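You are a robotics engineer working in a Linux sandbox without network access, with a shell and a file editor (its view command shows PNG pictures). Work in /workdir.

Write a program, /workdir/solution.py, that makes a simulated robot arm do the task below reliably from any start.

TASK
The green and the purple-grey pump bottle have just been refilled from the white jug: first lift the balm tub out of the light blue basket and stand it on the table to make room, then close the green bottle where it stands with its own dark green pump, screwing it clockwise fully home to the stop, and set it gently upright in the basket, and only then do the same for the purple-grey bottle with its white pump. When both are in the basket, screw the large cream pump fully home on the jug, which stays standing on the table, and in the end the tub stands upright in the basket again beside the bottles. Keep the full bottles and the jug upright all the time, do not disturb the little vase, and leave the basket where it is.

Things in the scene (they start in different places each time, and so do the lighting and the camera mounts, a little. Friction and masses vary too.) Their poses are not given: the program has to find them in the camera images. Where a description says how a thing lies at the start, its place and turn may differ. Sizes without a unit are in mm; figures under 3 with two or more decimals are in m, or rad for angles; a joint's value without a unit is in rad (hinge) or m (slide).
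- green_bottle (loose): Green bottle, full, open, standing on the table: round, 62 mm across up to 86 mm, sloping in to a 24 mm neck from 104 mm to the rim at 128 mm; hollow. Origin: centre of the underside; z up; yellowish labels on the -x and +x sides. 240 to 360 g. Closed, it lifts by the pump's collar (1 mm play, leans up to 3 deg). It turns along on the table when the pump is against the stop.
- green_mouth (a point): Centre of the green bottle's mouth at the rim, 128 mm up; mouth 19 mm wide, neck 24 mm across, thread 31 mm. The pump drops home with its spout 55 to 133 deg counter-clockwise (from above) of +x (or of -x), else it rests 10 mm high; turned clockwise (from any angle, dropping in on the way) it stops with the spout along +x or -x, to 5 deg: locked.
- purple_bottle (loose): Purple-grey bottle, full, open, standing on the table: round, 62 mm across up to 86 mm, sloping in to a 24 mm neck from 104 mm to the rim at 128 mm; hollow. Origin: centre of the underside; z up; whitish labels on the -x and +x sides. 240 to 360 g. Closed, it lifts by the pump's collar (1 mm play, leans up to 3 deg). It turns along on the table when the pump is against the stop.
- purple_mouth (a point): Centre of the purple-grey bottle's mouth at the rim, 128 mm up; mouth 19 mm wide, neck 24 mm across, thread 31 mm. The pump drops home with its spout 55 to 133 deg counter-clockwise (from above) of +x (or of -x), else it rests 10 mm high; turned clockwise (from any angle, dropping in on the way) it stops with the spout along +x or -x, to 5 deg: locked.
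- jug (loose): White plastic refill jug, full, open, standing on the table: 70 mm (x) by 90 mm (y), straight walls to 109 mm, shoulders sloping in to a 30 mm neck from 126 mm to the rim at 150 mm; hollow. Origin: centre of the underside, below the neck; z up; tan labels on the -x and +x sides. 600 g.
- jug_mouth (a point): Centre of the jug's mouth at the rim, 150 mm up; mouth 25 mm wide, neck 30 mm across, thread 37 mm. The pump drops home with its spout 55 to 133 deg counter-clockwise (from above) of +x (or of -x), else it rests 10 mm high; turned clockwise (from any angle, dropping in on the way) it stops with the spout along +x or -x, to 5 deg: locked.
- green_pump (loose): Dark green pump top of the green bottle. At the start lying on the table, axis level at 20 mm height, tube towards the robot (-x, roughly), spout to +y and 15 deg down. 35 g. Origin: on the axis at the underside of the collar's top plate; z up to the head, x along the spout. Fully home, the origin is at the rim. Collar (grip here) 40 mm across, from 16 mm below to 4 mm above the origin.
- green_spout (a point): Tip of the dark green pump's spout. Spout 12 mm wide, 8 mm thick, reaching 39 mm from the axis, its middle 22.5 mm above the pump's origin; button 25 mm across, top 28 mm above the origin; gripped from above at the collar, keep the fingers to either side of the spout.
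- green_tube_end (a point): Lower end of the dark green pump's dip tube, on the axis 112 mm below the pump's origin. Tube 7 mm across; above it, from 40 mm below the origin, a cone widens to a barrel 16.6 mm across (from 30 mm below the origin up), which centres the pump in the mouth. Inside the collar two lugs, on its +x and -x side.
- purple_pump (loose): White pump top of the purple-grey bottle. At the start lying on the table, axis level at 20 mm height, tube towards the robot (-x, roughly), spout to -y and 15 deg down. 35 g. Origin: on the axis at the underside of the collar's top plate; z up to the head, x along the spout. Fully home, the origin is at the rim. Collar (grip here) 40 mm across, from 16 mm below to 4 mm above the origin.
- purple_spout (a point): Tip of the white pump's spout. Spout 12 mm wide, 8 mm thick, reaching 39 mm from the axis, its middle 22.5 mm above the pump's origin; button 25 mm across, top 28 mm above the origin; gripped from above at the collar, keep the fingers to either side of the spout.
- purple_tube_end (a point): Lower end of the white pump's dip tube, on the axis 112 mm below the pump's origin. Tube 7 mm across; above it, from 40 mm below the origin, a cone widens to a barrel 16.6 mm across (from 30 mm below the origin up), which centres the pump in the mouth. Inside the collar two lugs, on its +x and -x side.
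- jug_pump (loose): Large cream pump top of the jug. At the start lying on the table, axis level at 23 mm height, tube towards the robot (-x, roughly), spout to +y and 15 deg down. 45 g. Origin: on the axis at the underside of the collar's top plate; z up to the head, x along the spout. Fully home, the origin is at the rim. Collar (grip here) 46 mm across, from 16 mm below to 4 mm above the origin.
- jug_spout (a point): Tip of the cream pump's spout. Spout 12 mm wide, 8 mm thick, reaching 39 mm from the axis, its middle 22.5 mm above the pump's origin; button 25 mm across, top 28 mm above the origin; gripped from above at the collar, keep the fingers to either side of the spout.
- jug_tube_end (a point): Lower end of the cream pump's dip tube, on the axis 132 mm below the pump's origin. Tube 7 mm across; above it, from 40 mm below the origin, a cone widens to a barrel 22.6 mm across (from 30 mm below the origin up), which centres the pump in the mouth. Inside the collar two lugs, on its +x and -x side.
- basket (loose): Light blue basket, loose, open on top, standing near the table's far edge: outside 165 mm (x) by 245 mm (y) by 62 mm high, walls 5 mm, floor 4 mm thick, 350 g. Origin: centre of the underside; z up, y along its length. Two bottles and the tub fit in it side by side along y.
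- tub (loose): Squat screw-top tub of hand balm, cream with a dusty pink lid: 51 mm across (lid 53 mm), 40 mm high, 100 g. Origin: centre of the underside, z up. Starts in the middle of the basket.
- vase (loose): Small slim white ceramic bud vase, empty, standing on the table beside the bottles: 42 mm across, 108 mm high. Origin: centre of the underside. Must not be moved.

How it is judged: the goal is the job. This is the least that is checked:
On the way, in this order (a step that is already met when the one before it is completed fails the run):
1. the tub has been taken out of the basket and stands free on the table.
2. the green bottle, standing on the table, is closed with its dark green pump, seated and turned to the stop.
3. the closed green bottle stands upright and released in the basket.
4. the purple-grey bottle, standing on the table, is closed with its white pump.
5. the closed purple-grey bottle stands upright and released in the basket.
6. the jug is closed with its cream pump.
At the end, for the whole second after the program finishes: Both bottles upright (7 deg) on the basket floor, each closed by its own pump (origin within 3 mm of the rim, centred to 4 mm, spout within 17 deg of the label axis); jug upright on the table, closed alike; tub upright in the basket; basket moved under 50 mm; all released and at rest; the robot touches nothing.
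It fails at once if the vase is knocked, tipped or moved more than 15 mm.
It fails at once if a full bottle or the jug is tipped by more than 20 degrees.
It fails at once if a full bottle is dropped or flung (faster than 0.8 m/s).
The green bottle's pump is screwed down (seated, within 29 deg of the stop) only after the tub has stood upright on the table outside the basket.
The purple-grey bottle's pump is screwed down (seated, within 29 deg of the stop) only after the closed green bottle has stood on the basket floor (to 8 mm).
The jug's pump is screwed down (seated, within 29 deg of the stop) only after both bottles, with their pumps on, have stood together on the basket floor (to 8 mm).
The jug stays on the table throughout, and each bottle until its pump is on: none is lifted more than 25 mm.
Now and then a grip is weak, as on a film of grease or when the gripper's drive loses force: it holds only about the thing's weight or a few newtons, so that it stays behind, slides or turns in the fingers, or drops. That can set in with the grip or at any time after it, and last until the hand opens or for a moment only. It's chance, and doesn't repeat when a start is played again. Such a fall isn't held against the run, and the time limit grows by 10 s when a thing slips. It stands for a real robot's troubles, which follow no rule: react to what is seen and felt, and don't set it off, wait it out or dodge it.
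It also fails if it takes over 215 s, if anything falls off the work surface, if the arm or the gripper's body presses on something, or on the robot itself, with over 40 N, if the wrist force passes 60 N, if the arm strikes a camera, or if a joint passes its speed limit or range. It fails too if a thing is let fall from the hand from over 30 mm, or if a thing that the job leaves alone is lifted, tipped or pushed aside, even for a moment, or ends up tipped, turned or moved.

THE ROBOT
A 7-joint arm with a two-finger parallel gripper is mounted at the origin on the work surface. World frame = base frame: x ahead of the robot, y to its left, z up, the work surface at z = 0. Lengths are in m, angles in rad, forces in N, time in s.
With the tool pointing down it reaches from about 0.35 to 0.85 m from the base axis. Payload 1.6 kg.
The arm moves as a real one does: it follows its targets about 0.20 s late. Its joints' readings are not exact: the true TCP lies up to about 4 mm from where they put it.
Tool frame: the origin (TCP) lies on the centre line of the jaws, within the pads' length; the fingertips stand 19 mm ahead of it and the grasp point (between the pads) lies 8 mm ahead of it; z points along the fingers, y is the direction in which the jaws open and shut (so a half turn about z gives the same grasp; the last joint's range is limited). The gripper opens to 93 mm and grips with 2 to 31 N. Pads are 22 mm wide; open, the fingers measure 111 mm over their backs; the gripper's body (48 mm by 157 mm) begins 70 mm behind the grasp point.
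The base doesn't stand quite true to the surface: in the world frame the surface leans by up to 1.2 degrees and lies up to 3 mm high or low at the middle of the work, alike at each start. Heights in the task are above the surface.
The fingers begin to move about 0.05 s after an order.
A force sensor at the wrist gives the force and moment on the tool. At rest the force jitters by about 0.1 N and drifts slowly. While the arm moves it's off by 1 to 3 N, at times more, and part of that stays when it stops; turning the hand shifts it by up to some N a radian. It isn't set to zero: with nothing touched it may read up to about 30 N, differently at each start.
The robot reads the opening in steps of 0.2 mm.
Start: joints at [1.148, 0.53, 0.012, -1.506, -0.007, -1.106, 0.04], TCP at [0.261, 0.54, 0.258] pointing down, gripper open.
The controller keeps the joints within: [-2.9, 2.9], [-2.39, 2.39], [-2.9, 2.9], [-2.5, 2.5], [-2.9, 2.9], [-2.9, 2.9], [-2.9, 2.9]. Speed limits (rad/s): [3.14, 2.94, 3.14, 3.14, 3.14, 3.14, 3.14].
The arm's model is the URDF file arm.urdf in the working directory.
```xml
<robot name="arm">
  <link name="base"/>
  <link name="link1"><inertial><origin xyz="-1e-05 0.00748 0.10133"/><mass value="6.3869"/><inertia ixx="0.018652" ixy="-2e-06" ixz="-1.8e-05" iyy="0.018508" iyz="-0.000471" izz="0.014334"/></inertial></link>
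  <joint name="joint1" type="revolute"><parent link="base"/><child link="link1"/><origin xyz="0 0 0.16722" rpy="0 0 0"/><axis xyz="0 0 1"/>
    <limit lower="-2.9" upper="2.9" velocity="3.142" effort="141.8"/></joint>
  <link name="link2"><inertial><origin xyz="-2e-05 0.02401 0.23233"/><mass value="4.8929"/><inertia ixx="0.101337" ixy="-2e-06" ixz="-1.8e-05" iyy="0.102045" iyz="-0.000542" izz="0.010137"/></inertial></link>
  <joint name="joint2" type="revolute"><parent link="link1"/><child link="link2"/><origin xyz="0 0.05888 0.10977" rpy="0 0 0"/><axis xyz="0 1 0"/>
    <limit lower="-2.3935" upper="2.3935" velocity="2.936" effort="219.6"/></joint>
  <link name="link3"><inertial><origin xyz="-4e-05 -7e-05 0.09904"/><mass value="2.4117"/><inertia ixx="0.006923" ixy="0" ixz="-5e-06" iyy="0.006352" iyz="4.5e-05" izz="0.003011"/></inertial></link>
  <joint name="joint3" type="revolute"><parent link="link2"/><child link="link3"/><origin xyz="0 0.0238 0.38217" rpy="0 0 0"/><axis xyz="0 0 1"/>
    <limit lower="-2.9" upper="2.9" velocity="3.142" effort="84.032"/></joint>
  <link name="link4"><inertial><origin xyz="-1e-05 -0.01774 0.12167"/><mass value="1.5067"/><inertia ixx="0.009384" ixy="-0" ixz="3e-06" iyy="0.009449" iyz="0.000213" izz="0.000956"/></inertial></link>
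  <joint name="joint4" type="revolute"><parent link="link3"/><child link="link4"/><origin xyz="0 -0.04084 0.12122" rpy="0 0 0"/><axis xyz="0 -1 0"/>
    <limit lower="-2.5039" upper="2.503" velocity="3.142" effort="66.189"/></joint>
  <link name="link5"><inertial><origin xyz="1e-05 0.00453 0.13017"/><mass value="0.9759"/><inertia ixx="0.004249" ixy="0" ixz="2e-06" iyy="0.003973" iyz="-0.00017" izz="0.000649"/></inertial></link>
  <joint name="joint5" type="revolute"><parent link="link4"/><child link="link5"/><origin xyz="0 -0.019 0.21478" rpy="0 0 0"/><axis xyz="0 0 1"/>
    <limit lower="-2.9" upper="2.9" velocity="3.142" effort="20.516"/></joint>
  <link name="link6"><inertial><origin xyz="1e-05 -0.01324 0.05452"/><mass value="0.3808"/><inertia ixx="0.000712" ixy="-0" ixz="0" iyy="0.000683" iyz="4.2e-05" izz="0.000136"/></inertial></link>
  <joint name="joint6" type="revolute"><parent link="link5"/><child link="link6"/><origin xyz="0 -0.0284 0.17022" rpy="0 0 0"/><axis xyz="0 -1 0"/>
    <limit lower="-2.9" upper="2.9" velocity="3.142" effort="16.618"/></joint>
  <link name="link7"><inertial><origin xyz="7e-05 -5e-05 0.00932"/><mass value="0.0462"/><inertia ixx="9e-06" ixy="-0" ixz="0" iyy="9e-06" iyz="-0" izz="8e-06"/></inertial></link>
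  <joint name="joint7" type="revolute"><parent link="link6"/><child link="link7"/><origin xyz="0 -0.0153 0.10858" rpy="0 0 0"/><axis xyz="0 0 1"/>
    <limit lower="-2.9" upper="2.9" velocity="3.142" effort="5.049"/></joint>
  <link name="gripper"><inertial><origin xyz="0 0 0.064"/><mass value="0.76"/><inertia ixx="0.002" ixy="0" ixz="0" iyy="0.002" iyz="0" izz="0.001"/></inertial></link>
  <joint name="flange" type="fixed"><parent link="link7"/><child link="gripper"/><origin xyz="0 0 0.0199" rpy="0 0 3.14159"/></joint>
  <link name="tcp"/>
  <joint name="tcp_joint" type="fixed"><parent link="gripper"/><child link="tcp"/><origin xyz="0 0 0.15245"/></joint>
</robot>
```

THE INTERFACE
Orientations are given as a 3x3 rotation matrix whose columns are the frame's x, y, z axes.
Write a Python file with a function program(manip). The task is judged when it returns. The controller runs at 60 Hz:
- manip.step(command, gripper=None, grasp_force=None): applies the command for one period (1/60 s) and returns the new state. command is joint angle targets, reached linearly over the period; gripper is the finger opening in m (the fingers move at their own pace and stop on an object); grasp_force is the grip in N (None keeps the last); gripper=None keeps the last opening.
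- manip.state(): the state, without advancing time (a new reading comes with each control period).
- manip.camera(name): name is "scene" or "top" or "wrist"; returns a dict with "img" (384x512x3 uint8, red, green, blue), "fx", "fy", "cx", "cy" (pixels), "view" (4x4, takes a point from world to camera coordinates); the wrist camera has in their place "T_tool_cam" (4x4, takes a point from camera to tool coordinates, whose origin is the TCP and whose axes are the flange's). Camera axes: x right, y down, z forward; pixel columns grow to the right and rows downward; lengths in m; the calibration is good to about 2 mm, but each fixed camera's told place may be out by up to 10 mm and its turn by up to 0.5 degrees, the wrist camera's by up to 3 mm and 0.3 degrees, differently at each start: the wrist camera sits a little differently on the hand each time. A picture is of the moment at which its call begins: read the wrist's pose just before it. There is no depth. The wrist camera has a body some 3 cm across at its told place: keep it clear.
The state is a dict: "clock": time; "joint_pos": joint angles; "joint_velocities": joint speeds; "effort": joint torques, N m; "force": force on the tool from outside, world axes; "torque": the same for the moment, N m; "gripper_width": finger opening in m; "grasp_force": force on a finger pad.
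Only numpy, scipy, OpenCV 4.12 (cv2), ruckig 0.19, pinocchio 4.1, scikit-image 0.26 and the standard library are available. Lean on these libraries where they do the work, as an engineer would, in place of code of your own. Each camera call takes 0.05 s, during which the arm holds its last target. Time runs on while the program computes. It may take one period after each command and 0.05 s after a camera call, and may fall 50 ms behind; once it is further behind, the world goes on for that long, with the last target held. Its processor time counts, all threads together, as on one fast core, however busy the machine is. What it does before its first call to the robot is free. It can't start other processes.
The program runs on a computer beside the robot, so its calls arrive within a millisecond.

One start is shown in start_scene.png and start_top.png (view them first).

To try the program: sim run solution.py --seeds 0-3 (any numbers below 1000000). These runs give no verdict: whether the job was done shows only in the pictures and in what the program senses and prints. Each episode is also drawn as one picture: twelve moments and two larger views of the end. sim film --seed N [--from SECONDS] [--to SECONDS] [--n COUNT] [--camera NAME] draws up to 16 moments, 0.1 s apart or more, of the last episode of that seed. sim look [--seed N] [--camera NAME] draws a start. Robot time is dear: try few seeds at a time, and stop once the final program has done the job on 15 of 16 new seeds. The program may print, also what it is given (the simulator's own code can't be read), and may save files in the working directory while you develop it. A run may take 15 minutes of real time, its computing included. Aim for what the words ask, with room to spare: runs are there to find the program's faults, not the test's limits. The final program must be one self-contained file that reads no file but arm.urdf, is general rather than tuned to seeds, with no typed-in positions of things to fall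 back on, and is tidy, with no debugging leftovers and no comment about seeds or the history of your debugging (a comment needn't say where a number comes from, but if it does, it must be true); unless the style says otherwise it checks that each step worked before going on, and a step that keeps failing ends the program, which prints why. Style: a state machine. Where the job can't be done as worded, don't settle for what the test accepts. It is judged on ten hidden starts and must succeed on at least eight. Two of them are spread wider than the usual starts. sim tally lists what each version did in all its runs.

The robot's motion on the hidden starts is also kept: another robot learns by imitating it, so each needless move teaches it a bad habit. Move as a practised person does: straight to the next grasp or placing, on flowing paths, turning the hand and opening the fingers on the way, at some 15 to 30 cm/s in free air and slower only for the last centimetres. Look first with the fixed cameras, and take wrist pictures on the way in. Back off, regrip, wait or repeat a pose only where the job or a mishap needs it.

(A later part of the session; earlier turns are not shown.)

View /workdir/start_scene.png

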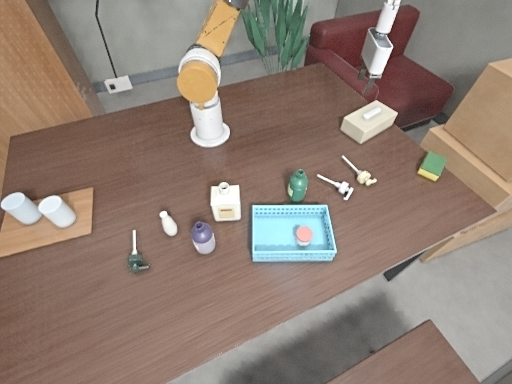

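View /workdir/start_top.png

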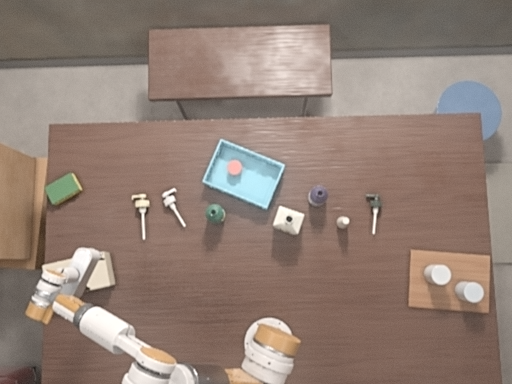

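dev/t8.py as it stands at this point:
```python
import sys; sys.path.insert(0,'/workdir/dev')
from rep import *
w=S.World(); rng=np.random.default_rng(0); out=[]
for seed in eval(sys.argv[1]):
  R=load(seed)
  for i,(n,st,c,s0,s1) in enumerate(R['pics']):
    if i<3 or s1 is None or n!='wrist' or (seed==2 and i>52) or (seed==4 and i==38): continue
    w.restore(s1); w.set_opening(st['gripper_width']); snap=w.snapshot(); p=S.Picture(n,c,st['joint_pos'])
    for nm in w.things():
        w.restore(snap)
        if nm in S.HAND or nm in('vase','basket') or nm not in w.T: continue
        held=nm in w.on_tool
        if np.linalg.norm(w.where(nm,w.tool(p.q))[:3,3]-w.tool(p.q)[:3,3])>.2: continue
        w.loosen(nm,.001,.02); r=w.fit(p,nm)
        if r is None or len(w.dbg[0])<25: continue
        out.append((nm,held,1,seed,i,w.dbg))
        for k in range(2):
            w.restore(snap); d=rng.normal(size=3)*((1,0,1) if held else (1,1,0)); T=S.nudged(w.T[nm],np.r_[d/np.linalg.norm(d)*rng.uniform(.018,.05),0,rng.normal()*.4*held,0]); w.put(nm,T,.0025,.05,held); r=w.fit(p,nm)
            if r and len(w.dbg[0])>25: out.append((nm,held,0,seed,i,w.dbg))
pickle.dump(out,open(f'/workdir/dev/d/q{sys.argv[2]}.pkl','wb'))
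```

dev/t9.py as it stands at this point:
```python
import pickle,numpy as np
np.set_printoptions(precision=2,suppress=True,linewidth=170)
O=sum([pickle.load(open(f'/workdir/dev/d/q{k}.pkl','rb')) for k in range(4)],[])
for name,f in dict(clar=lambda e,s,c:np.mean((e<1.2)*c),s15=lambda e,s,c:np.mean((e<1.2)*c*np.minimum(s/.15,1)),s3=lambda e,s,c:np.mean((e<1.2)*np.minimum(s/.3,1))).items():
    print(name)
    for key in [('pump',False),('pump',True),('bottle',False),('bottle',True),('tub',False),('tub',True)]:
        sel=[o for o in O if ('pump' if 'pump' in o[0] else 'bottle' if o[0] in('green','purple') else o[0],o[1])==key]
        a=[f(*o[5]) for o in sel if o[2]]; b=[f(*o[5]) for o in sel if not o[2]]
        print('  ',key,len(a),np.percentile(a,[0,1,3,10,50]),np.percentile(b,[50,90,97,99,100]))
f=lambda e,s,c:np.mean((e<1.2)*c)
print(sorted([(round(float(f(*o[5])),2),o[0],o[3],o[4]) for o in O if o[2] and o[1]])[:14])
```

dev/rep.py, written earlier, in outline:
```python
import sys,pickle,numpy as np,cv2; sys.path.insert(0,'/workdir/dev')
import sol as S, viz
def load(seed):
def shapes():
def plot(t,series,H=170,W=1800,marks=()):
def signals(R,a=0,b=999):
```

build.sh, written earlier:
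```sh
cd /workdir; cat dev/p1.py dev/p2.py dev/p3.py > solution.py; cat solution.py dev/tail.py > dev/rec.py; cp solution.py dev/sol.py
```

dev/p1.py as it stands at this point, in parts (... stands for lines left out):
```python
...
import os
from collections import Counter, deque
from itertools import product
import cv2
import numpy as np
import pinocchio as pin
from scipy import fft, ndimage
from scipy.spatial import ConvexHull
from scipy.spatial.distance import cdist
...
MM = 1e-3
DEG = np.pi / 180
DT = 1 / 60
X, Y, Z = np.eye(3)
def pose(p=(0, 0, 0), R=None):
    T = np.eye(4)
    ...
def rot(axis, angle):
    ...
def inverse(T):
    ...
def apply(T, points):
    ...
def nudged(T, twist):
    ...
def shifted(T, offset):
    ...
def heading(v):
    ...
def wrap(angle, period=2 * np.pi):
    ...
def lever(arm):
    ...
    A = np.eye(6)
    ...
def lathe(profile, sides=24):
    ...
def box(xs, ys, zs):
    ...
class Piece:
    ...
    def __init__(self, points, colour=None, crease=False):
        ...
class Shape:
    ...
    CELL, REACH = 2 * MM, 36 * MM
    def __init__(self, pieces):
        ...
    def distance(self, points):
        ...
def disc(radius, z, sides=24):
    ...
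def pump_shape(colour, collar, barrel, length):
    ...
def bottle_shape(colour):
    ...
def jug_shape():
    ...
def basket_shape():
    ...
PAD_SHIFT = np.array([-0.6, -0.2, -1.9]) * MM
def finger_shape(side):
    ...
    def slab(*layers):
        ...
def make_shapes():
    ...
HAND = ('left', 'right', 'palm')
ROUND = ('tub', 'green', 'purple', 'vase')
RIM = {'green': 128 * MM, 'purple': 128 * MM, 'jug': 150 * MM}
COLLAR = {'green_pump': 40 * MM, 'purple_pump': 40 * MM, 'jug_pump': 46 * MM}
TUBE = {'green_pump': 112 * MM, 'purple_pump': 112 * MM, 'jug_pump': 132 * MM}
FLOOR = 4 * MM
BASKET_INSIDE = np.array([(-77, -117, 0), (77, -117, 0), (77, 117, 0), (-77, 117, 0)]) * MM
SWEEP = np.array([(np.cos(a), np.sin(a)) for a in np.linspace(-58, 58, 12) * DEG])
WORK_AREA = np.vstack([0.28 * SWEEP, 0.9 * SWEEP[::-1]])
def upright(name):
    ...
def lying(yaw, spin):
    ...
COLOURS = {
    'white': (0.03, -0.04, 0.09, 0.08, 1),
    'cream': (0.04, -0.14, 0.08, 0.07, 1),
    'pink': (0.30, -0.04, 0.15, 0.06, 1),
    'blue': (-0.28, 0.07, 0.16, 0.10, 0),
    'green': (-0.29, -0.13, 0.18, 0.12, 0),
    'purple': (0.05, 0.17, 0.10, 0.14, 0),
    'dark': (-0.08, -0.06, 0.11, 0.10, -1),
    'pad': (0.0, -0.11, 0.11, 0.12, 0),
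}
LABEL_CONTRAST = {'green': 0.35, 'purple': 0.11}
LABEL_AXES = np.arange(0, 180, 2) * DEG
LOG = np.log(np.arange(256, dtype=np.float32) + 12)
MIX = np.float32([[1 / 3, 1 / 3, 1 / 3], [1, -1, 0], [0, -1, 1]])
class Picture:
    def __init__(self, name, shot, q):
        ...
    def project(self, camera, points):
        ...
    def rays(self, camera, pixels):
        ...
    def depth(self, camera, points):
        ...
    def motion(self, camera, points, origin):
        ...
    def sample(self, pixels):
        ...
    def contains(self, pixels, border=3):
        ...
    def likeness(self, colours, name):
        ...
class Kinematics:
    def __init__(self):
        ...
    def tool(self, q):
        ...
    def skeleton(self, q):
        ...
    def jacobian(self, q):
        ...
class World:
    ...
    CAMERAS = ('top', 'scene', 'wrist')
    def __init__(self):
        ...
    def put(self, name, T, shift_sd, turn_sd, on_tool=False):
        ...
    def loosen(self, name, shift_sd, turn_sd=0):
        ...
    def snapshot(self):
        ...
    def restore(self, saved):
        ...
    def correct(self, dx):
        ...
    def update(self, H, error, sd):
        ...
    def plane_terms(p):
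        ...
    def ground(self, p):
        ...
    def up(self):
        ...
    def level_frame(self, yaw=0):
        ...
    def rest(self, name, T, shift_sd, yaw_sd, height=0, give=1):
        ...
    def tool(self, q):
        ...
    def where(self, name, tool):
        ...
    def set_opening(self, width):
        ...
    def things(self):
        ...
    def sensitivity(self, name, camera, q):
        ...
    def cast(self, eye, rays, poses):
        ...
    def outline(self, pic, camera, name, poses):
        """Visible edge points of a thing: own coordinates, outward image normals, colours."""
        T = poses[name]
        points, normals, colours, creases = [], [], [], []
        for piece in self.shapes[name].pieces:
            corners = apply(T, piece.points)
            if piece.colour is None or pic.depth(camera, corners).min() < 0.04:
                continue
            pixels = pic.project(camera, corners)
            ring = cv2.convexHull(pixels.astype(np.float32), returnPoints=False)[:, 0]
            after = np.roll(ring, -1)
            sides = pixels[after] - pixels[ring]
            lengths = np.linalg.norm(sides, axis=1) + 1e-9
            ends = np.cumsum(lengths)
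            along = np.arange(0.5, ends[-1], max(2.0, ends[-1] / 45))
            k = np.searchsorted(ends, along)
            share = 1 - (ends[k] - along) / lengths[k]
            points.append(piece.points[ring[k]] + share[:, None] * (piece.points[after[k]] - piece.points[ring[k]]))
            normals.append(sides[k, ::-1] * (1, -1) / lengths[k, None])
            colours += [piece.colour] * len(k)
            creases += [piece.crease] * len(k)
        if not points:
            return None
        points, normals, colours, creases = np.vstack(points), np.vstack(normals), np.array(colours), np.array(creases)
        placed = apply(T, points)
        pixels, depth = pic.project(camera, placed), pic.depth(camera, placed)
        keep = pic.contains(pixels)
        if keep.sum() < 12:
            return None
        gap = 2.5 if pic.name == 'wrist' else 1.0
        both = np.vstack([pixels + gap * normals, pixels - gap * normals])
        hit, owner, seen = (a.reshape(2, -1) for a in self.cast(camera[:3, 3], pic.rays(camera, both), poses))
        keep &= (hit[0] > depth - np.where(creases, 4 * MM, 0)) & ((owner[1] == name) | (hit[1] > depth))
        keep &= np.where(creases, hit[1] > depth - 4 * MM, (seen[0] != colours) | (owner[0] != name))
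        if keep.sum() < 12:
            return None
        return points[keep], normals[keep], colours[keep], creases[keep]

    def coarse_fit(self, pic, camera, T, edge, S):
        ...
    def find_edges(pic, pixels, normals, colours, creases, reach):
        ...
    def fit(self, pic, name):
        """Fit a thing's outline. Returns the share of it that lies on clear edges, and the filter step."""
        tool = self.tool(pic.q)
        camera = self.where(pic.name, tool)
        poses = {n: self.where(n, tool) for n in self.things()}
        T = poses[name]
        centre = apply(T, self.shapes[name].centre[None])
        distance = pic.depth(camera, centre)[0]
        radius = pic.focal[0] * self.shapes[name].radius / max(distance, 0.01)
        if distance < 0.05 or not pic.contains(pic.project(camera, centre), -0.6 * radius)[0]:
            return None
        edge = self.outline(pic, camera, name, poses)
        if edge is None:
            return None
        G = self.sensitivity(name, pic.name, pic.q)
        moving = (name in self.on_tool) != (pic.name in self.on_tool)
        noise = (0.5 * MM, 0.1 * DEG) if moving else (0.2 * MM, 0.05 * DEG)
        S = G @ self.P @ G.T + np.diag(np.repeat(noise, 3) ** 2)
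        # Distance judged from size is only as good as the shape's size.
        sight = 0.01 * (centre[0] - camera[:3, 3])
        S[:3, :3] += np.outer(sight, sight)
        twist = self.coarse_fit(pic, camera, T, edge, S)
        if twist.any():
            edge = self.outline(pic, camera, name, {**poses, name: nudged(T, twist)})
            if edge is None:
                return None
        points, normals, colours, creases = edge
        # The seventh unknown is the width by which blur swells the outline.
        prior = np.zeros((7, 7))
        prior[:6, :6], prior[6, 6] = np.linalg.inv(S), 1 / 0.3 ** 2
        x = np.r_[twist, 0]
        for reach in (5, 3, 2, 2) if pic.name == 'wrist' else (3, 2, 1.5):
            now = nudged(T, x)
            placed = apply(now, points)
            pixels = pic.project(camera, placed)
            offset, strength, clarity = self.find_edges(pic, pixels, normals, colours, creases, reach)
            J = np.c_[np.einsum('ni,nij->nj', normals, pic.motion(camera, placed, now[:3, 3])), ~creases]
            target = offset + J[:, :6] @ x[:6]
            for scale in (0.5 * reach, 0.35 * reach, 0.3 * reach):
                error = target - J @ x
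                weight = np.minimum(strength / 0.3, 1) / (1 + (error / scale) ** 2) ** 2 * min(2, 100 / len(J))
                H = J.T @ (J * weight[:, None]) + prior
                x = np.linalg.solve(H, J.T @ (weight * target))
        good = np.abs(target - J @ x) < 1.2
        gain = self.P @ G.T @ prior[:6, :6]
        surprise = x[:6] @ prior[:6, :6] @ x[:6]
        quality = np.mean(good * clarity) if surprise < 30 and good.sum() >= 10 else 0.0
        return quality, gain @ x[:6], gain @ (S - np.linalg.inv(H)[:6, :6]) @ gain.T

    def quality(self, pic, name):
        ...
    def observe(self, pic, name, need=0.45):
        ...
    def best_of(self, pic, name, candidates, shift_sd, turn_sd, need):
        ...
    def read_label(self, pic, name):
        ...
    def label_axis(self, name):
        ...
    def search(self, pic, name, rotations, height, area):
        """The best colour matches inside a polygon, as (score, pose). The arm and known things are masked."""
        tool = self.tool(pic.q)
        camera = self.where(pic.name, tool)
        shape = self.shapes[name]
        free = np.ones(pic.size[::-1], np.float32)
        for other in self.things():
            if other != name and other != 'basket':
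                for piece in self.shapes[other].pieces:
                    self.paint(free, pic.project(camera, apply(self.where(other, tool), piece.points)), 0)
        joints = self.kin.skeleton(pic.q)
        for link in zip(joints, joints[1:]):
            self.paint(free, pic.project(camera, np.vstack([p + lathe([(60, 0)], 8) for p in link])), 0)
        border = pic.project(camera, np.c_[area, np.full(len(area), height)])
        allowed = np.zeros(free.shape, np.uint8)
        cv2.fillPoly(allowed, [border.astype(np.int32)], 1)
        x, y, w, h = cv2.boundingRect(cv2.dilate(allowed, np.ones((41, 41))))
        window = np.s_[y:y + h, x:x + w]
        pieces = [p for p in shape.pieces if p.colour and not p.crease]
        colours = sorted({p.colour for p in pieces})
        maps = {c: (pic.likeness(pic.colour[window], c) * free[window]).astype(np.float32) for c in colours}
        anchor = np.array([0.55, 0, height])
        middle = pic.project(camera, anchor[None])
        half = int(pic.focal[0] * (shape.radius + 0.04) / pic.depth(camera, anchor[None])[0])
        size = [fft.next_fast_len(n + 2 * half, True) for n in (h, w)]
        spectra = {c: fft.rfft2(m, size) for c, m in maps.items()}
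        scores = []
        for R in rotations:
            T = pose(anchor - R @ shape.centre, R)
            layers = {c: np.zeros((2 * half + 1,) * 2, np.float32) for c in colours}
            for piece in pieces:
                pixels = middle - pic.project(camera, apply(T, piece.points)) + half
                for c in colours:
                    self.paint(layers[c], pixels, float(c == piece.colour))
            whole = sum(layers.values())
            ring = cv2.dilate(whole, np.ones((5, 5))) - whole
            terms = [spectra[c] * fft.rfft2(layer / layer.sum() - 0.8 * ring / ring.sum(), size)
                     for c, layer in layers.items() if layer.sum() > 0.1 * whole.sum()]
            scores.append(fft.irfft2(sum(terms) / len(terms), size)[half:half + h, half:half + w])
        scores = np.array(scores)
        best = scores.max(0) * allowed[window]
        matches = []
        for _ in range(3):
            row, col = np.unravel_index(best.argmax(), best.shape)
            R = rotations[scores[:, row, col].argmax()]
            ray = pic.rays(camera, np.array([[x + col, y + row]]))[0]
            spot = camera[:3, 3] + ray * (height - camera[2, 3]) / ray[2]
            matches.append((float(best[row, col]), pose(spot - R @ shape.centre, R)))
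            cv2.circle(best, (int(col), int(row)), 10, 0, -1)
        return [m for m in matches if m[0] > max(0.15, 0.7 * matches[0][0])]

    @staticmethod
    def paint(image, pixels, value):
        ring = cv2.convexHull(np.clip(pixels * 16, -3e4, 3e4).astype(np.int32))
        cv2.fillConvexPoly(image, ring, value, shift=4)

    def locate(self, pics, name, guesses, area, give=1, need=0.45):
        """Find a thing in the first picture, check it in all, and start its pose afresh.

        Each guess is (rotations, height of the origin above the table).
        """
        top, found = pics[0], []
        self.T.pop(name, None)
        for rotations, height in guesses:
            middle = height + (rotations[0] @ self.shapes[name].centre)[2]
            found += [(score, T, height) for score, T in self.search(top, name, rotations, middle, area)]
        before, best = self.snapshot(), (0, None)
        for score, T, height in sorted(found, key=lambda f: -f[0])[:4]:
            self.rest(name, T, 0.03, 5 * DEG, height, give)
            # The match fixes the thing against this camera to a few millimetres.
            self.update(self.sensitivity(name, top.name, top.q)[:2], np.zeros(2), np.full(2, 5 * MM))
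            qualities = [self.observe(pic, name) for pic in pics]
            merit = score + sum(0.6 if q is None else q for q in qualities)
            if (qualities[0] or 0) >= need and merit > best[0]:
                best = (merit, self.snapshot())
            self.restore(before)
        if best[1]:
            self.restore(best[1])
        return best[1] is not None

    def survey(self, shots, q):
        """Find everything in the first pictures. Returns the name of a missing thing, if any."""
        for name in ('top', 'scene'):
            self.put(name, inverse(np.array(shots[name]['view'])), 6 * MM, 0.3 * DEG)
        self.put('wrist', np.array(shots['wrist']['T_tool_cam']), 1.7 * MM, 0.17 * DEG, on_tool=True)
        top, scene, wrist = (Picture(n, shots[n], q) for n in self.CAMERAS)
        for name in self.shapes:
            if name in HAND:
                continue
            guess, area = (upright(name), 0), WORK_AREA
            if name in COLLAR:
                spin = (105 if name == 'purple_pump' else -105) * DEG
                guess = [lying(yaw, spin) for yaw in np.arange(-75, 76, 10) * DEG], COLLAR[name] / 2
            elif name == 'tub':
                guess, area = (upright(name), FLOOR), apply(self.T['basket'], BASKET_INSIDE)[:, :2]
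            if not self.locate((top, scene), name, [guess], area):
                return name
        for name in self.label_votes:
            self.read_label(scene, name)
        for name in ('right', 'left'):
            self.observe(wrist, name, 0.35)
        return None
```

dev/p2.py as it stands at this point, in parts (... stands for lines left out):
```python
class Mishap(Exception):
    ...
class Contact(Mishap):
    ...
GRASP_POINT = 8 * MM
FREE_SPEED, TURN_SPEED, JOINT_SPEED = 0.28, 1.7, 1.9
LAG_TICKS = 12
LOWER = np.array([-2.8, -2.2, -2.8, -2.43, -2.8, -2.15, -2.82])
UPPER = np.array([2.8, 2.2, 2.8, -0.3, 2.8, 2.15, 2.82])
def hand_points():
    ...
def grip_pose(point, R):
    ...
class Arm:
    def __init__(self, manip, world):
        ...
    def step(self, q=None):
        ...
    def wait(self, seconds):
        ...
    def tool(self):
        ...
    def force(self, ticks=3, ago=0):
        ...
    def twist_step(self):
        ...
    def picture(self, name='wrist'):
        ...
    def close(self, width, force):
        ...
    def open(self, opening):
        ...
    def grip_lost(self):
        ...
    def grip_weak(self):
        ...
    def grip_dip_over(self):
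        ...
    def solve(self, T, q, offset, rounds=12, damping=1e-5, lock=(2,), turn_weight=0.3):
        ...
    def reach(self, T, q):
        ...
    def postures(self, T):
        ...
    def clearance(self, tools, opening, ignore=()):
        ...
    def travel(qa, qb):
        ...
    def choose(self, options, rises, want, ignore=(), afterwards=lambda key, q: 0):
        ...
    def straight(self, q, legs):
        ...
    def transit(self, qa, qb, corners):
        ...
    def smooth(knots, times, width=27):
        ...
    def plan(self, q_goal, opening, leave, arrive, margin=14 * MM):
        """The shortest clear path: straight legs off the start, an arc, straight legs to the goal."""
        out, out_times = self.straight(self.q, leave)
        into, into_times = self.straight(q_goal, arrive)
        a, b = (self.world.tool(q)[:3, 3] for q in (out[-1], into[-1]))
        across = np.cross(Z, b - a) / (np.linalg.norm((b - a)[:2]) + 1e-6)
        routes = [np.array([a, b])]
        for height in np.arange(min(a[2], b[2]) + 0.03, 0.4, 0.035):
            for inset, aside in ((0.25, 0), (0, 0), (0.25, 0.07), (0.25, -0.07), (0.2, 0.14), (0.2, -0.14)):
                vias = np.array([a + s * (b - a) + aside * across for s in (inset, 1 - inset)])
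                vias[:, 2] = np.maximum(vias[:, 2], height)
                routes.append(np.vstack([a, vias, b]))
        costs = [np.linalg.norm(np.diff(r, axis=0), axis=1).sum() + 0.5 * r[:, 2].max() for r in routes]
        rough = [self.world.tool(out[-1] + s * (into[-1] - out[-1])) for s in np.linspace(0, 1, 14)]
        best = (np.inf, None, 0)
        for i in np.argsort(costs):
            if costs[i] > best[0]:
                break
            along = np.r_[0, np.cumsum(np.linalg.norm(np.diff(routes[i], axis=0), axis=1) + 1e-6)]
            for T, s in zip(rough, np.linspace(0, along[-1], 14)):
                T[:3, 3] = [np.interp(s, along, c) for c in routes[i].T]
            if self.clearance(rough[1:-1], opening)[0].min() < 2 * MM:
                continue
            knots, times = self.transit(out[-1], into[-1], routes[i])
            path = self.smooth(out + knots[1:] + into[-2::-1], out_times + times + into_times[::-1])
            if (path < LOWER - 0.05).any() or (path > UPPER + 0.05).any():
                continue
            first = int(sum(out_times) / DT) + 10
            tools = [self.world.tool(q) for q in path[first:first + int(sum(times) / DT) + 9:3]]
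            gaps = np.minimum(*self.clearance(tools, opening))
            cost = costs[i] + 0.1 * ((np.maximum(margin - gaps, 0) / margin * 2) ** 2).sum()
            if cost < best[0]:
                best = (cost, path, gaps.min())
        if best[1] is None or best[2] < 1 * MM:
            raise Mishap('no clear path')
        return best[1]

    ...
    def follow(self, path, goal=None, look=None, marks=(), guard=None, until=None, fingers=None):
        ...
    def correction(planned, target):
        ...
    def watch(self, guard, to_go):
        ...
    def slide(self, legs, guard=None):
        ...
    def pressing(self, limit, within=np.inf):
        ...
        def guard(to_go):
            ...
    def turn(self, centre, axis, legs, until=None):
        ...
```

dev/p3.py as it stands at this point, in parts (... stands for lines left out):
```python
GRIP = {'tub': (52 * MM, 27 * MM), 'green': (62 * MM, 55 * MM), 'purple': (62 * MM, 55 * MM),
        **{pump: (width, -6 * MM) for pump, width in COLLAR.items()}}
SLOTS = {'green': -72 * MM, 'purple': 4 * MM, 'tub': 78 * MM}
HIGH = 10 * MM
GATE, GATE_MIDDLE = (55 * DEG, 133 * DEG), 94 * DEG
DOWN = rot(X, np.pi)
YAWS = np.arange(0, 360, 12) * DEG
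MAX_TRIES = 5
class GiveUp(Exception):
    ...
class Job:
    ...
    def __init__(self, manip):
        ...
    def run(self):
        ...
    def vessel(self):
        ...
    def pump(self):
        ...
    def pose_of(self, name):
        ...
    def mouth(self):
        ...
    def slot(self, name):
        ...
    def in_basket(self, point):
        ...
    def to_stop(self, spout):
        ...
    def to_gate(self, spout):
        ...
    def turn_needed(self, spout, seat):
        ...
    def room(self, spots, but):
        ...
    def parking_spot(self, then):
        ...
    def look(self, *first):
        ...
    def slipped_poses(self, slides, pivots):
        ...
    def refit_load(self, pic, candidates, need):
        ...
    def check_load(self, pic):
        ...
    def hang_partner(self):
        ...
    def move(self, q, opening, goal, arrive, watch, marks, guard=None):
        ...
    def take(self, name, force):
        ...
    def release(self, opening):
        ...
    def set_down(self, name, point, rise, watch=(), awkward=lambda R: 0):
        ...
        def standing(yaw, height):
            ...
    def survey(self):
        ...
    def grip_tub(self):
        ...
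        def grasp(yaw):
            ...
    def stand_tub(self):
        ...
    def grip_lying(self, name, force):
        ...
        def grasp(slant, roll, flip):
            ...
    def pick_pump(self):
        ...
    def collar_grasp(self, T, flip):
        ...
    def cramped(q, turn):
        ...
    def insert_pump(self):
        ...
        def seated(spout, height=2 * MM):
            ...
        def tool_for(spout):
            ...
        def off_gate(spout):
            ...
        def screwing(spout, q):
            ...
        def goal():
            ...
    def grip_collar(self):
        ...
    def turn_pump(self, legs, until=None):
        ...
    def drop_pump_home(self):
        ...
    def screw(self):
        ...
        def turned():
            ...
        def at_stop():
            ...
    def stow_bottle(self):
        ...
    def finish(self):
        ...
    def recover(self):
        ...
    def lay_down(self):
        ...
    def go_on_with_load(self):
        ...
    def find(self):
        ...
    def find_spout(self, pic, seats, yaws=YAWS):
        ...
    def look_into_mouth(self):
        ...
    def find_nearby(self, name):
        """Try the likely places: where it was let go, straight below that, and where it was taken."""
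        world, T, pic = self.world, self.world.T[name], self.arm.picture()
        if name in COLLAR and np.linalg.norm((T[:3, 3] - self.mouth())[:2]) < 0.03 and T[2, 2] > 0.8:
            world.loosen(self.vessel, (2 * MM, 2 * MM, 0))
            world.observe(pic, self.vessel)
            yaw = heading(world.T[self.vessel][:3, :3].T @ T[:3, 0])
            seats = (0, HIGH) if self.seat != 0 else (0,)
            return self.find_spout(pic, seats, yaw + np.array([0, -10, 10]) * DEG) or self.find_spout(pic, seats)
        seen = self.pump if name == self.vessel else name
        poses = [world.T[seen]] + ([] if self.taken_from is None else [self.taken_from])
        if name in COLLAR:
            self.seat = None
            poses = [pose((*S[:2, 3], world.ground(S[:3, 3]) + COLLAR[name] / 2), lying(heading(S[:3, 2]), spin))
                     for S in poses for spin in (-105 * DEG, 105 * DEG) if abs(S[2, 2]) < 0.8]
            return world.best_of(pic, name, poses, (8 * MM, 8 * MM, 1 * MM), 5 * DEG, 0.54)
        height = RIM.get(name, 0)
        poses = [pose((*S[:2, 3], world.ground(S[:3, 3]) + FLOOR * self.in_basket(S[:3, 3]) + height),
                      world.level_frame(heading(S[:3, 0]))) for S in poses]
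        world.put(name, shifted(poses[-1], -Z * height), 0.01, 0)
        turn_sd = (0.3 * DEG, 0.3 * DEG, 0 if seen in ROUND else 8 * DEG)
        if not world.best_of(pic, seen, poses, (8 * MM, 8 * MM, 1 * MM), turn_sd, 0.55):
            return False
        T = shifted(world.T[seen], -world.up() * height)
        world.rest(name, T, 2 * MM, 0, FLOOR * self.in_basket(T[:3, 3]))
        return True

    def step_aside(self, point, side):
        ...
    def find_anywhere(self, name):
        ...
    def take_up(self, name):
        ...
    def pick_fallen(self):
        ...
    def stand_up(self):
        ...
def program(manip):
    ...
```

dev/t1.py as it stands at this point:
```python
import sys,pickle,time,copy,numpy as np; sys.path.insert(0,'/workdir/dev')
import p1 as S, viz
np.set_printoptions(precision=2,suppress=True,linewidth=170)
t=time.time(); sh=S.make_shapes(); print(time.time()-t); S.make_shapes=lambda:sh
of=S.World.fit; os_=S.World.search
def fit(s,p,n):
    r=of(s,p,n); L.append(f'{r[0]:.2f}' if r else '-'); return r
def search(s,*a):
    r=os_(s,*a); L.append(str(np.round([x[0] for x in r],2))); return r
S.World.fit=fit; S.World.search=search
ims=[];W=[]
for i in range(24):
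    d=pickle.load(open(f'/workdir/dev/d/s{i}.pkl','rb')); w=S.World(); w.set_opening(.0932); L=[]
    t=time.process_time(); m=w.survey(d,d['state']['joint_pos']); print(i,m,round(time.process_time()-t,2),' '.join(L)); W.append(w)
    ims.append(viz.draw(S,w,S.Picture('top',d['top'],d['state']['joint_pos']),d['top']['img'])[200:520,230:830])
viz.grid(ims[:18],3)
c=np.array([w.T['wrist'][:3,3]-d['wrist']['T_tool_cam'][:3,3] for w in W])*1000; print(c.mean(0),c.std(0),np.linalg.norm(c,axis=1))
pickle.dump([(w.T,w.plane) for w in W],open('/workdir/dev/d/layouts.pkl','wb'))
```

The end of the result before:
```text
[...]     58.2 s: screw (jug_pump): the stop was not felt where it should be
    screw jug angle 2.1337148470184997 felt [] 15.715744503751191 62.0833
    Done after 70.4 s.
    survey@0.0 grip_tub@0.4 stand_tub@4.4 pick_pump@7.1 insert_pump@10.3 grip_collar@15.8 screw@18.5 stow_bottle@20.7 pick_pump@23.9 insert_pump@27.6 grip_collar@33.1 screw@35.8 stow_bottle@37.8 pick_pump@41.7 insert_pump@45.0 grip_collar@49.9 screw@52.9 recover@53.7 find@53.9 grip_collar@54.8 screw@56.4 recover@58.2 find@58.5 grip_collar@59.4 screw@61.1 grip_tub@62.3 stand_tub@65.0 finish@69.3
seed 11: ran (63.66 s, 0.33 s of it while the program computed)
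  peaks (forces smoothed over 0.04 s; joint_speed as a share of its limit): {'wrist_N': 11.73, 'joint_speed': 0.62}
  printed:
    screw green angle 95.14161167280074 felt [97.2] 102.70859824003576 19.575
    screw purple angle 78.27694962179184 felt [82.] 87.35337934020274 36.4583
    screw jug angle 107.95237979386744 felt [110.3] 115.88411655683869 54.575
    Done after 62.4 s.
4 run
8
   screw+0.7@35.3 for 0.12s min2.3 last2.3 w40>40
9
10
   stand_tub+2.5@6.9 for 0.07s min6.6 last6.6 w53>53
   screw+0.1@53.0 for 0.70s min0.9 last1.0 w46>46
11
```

```bash
cd /workdir; python3 dev/rep.py sig 10 49 70 >/dev/null; python3 dev/rep.py pic 10 52 64 1 4; ls pics | tail -12
```

View /workdir/dev/m2.png

View /workdir/dev/m.png

```text
film_40_8.png
film_40_9.png
look_1.png
look_2.png
look_3.png
look_4.png
look_5.png
look_6.png
look_7.png
look_8.png
part_0_0.png
part_1_1.png
```

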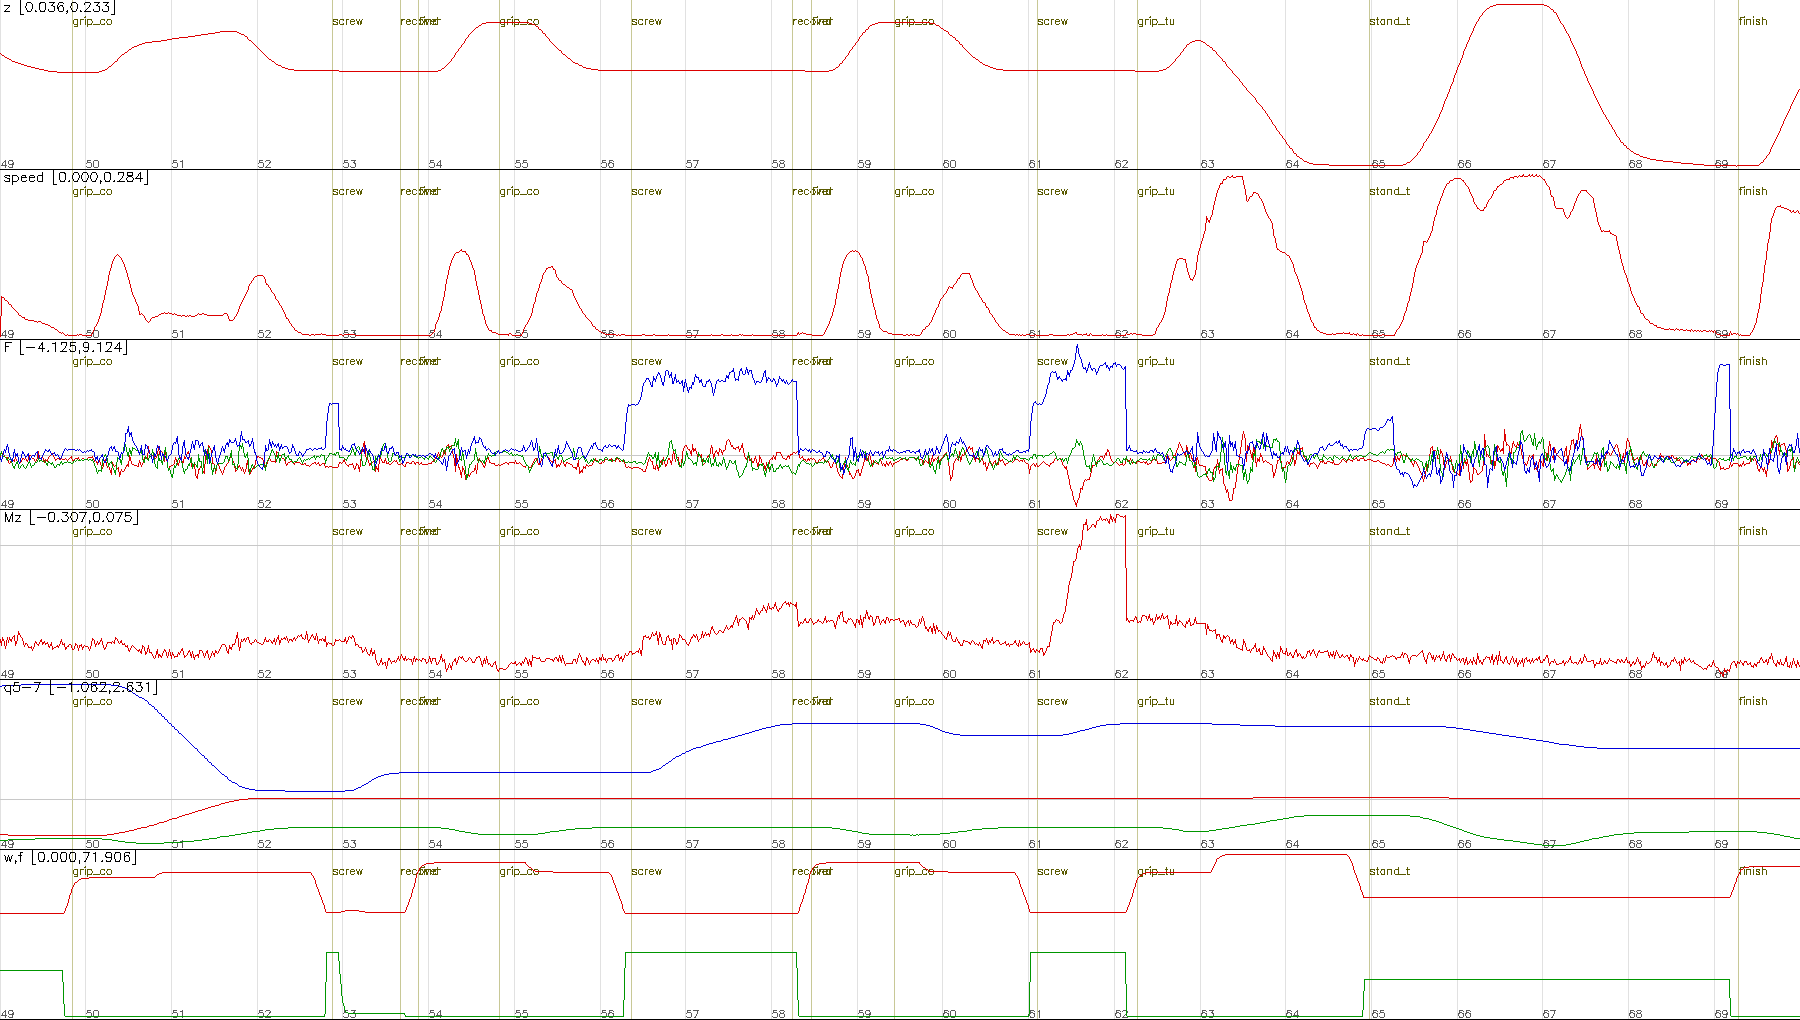

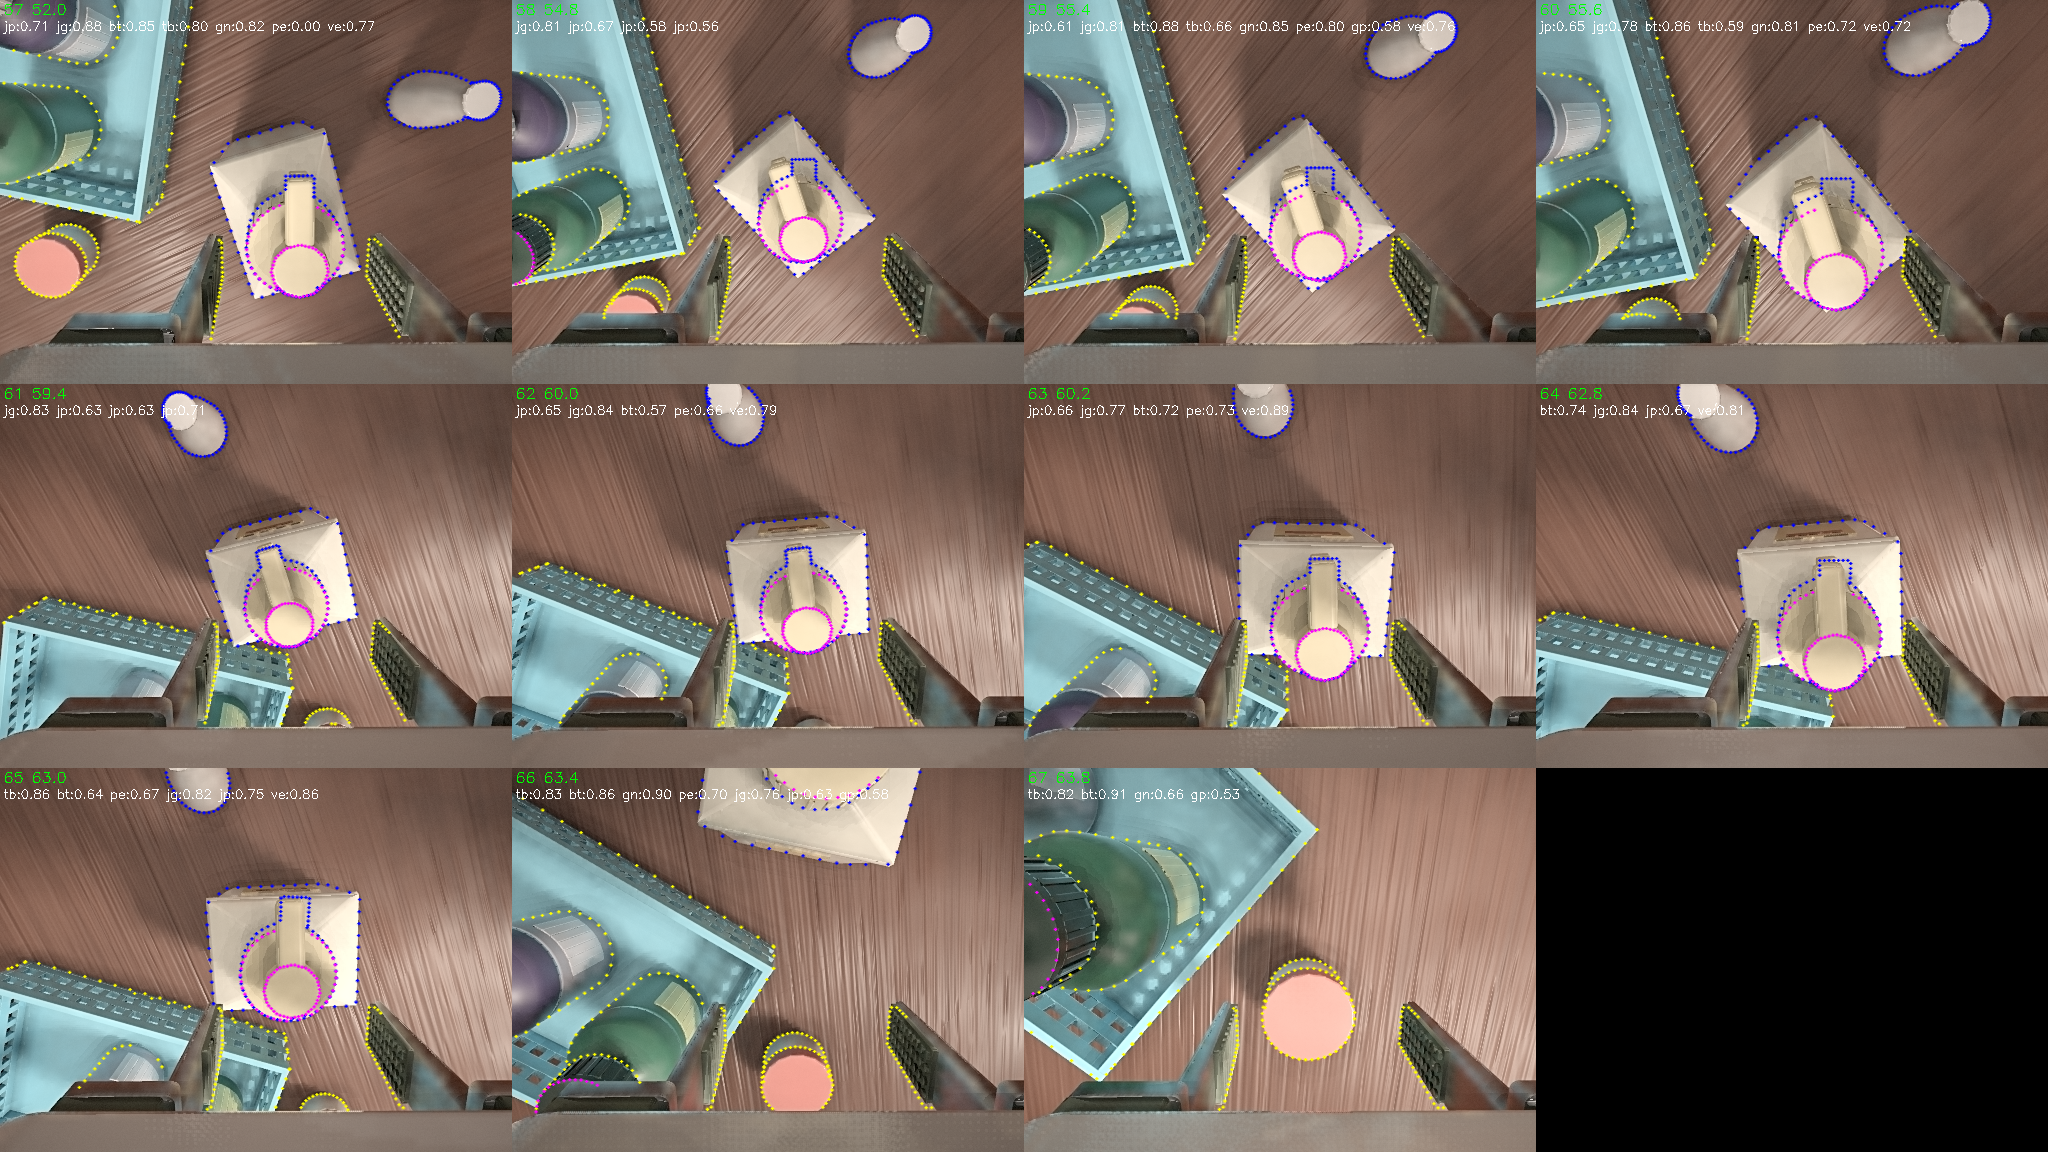

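```bash
cd /workdir; python3 - <<'E'
def sub(s,a,b):
    assert s.count(a)==1,(s.count(a),a); return s.replace(a,b)
s=open('dev/p1.py').read()
s=sub(s,'''        keep &= np.where(creases, hit[1] > depth - 4 * MM, (seen[0] != colours) | (owner[0] != name))
''','''        # Against its own colour a piece shows only where it stands well proud, and from close by.
        alike = (seen[0] == colours) & (owner[0] == name)
        proud = (hit[0] > depth + 10 * MM) & (pic.name == 'wrist')
        keep &= np.where(creases, hit[1] > depth - 4 * MM, ~alike | proud)
        creases = creases | alike
''')
old=s[s.index("        for score, T, height in sorted(found"):s.index("        if best[1]:\n            self.restore(best[1])\n        return best[1] is not None")]
s=sub(s,old,'''        for score, T, height in sorted(found, key=lambda f: -f[0])[:6]:
            self.rest(name, T, 0.03, 5 * DEG, height, give)
            # The match fixes the thing against this camera to a few millimetres.
            self.update(self.sensitivity(name, top.name, top.q)[:2], np.zeros(2), np.full(2, 5 * MM))
            qualities = [self.observe(pic, name, 0.35) for pic in pics]
            quality = np.mean([need if q is None else q for q in qualities])
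            if quality > need and score + 2 * quality > best[0]:
                best = (score + 2 * quality, self.snapshot())
            self.restore(before)
            if quality > 0.75 and score > 0.55:
                break
''')
s=sub(s,"give=1, need=0.45)","give=1, need=0.4)")
s=sub(s,"for _ in range(3):\n            row","for _ in range(6):\n            row")
s=sub(s,"max(0.15, 0.7 * matches[0][0])","max(0.12, 0.65 * matches[0][0])")
s=sub(s,"if not self.locate((top, scene), name, [guess], area):","if not any(self.locate(pics, name, [guess], area) for pics in ((top, scene), (scene, top))):")
s=s.replace("top, found = pics[0], []","first, found = pics[0], []").replace("self.search(top, name","self.search(first, name").replace("name, top.name, top.q","name, first.name, first.q")
s=s.replace("        good = np.abs(target - J @ x) < 1.2\n","        good = np.abs(target - J @ x) < 1.2\n        self.dbg=(np.abs(target - J @ x),strength,clarity)\n")
open('dev/p1.py','w').write(s)
s=open('dev/p2.py').read()
s=sub(s,"(0.2, 0.14), (0.2, -0.14)):","(0.2, 0.14), (0.2, -0.14)):")
s=sub(s,"        costs = [np.linalg.norm(np.diff(r, axis=0), axis=1).sum() + 0.5 * r[:, 2].max() for r in routes]","        # A load is kept low, so that it cannot fall far.\n        height_cost = 1.5 if self.grip_width else 0.5\n        costs = [np.linalg.norm(np.diff(r, axis=0), axis=1).sum() + height_cost * r[:, 2].max() for r in routes]")
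open('dev/p2.py','w').write(s)
s=open('dev/p3.py').read()
s=sub(s,"            return self.find_spout(pic, seats, yaw + np.array([0, -10, 10]) * DEG) or self.find_spout(pic, seats)","            return self.find_spout(pic, seats, yaw + np.arange(-60, 61, 10) * DEG)")
open('dev/p3.py','w').write(s)
E
sh dev/build.sh; export OMP_NUM_THREADS=1; for k in 0 1 2 3; do python3 dev/t8.py "[$k+8,$k+4]" $k & done; wait; python3 dev/t9.py | head -7; sed -i '/self.dbg=/d' dev/p1.py; sh dev/build.sh
cat > dev/t10.py <<'E'
import sys; sys.path.insert(0,'/workdir/dev')
from rep import *
w=S.World(); R=load(10)
for i in (58,61):
    n,st,c,s0,s1=R['pics'][i]; w.restore(s1); w.set_opening(st['gripper_width']); p=S.Picture(n,c,st['joint_pos']); T=w.T['jug_pump']; o=[]
    for a in range(-60,61,10):
        w.restore(s1); w.put('jug_pump',T@S.pose(R=S.rot(S.Z,a*S.DEG)),.002,(S.DEG,S.DEG,6*S.DEG)); q=w.observe(p,'jug_pump'); o.append(f"{a}:{q:.2f}/{np.degrees(S.heading(T[:3,:3].T@w.T['jug_pump'][:3,0])):.0f}")
    print(*o)
# scene-first fallback
for i in range(0,24,3):
    d=pickle.load(open(f'/workdir/dev/d/s{i}.pkl','rb')); w=S.World(); w.set_opening(.0932); q=d['state']['joint_pos']; w.survey(d,q); v=w.T['vase'][:3,3]
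    ok=w.locate([S.Picture(n,d[n],q) for n in('scene','top')],'vase',[(S.upright('vase'),0)],S.WORK_AREA); print(i,ok,ok and (w.T['vase'][:3,3]-v)*1000)
E
python3 dev/t10.py; python3 dev/t1.py | cut -c1-12 | tr '\n' ' '
```

```text
clar
   ('pump', False) 297 [0.41 0.46 0.51 0.59 0.71] [0.22 0.33 0.42 0.48 0.69]
   ('pump', True) 225 [0.5  0.51 0.53 0.6  0.66] [0.24 0.34 0.4  0.43 0.51]
   ('bottle', False) 84 [0.57 0.66 0.71 0.75 0.84] [0.23 0.37 0.49 0.57 0.88]
   ('bottle', True) 64 [0.37 0.47 0.54 0.58 0.72] [0.26 0.42 0.49 0.56 0.7 ]
   ('tub', False) 72 [0.48 0.49 0.53 0.6  0.78] [0.16 0.28 0.36 0.45 0.45]
   ('tub', True) 63 [0.48 0.49 0.55 0.7  0.77] [0.23 0.42 0.56 0.59 0.65]
-60:0.00/-60 -50:0.00/-50 -40:0.00/-40 -30:0.00/-30 -20:0.00/-20 -10:0.51/-7 0:0.58/-7 10:0.00/10 20:0.53/19 30:0.53/19 40:0.53/46 50:0.00/50 60:0.00/60
-60:0.53/-59 -50:0.52/-51 -40:0.56/-44 -30:0.59/-31 -20:0.59/-16 -10:0.56/-11 0:0.67/1 10:0.57/13 20:0.57/16 30:0.56/33 40:0.59/43 50:0.53/49 60:0.53/57
0 True [0.84 0.71 0.16]
3 True [0.75 0.53 0.06]
6 True [-0.28 -0.14 -0.36]
9 True [-2.36 -0.52 -0.91]
12 True [0.3  0.32 0.21]
15 True [0.78 0.18 0.17]
18 True [1.62 1.7  0.3 ]
21 True [1.38 0.   0.04]
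2.7121608257 0 None 0.5 [ 1 None 0.51  2 None 0.49  3 None 0.52  4 None 0.51  5 None 0.52  6 None 0.51  7 None 0.5 [ 8 None 0.49  9 None 0.5 [ 10 None 0.52 11 None 0.51 12 None 0.58 13 None 0.5  14 None 0.58 15 None 0.58 16 None 0.52 17 None 0.54 18 None 0.5  19 None 0.5  20 None 0.5  21 None 0.52 22 None 0.52 23 None 0.51 [-0.13 -0.
```

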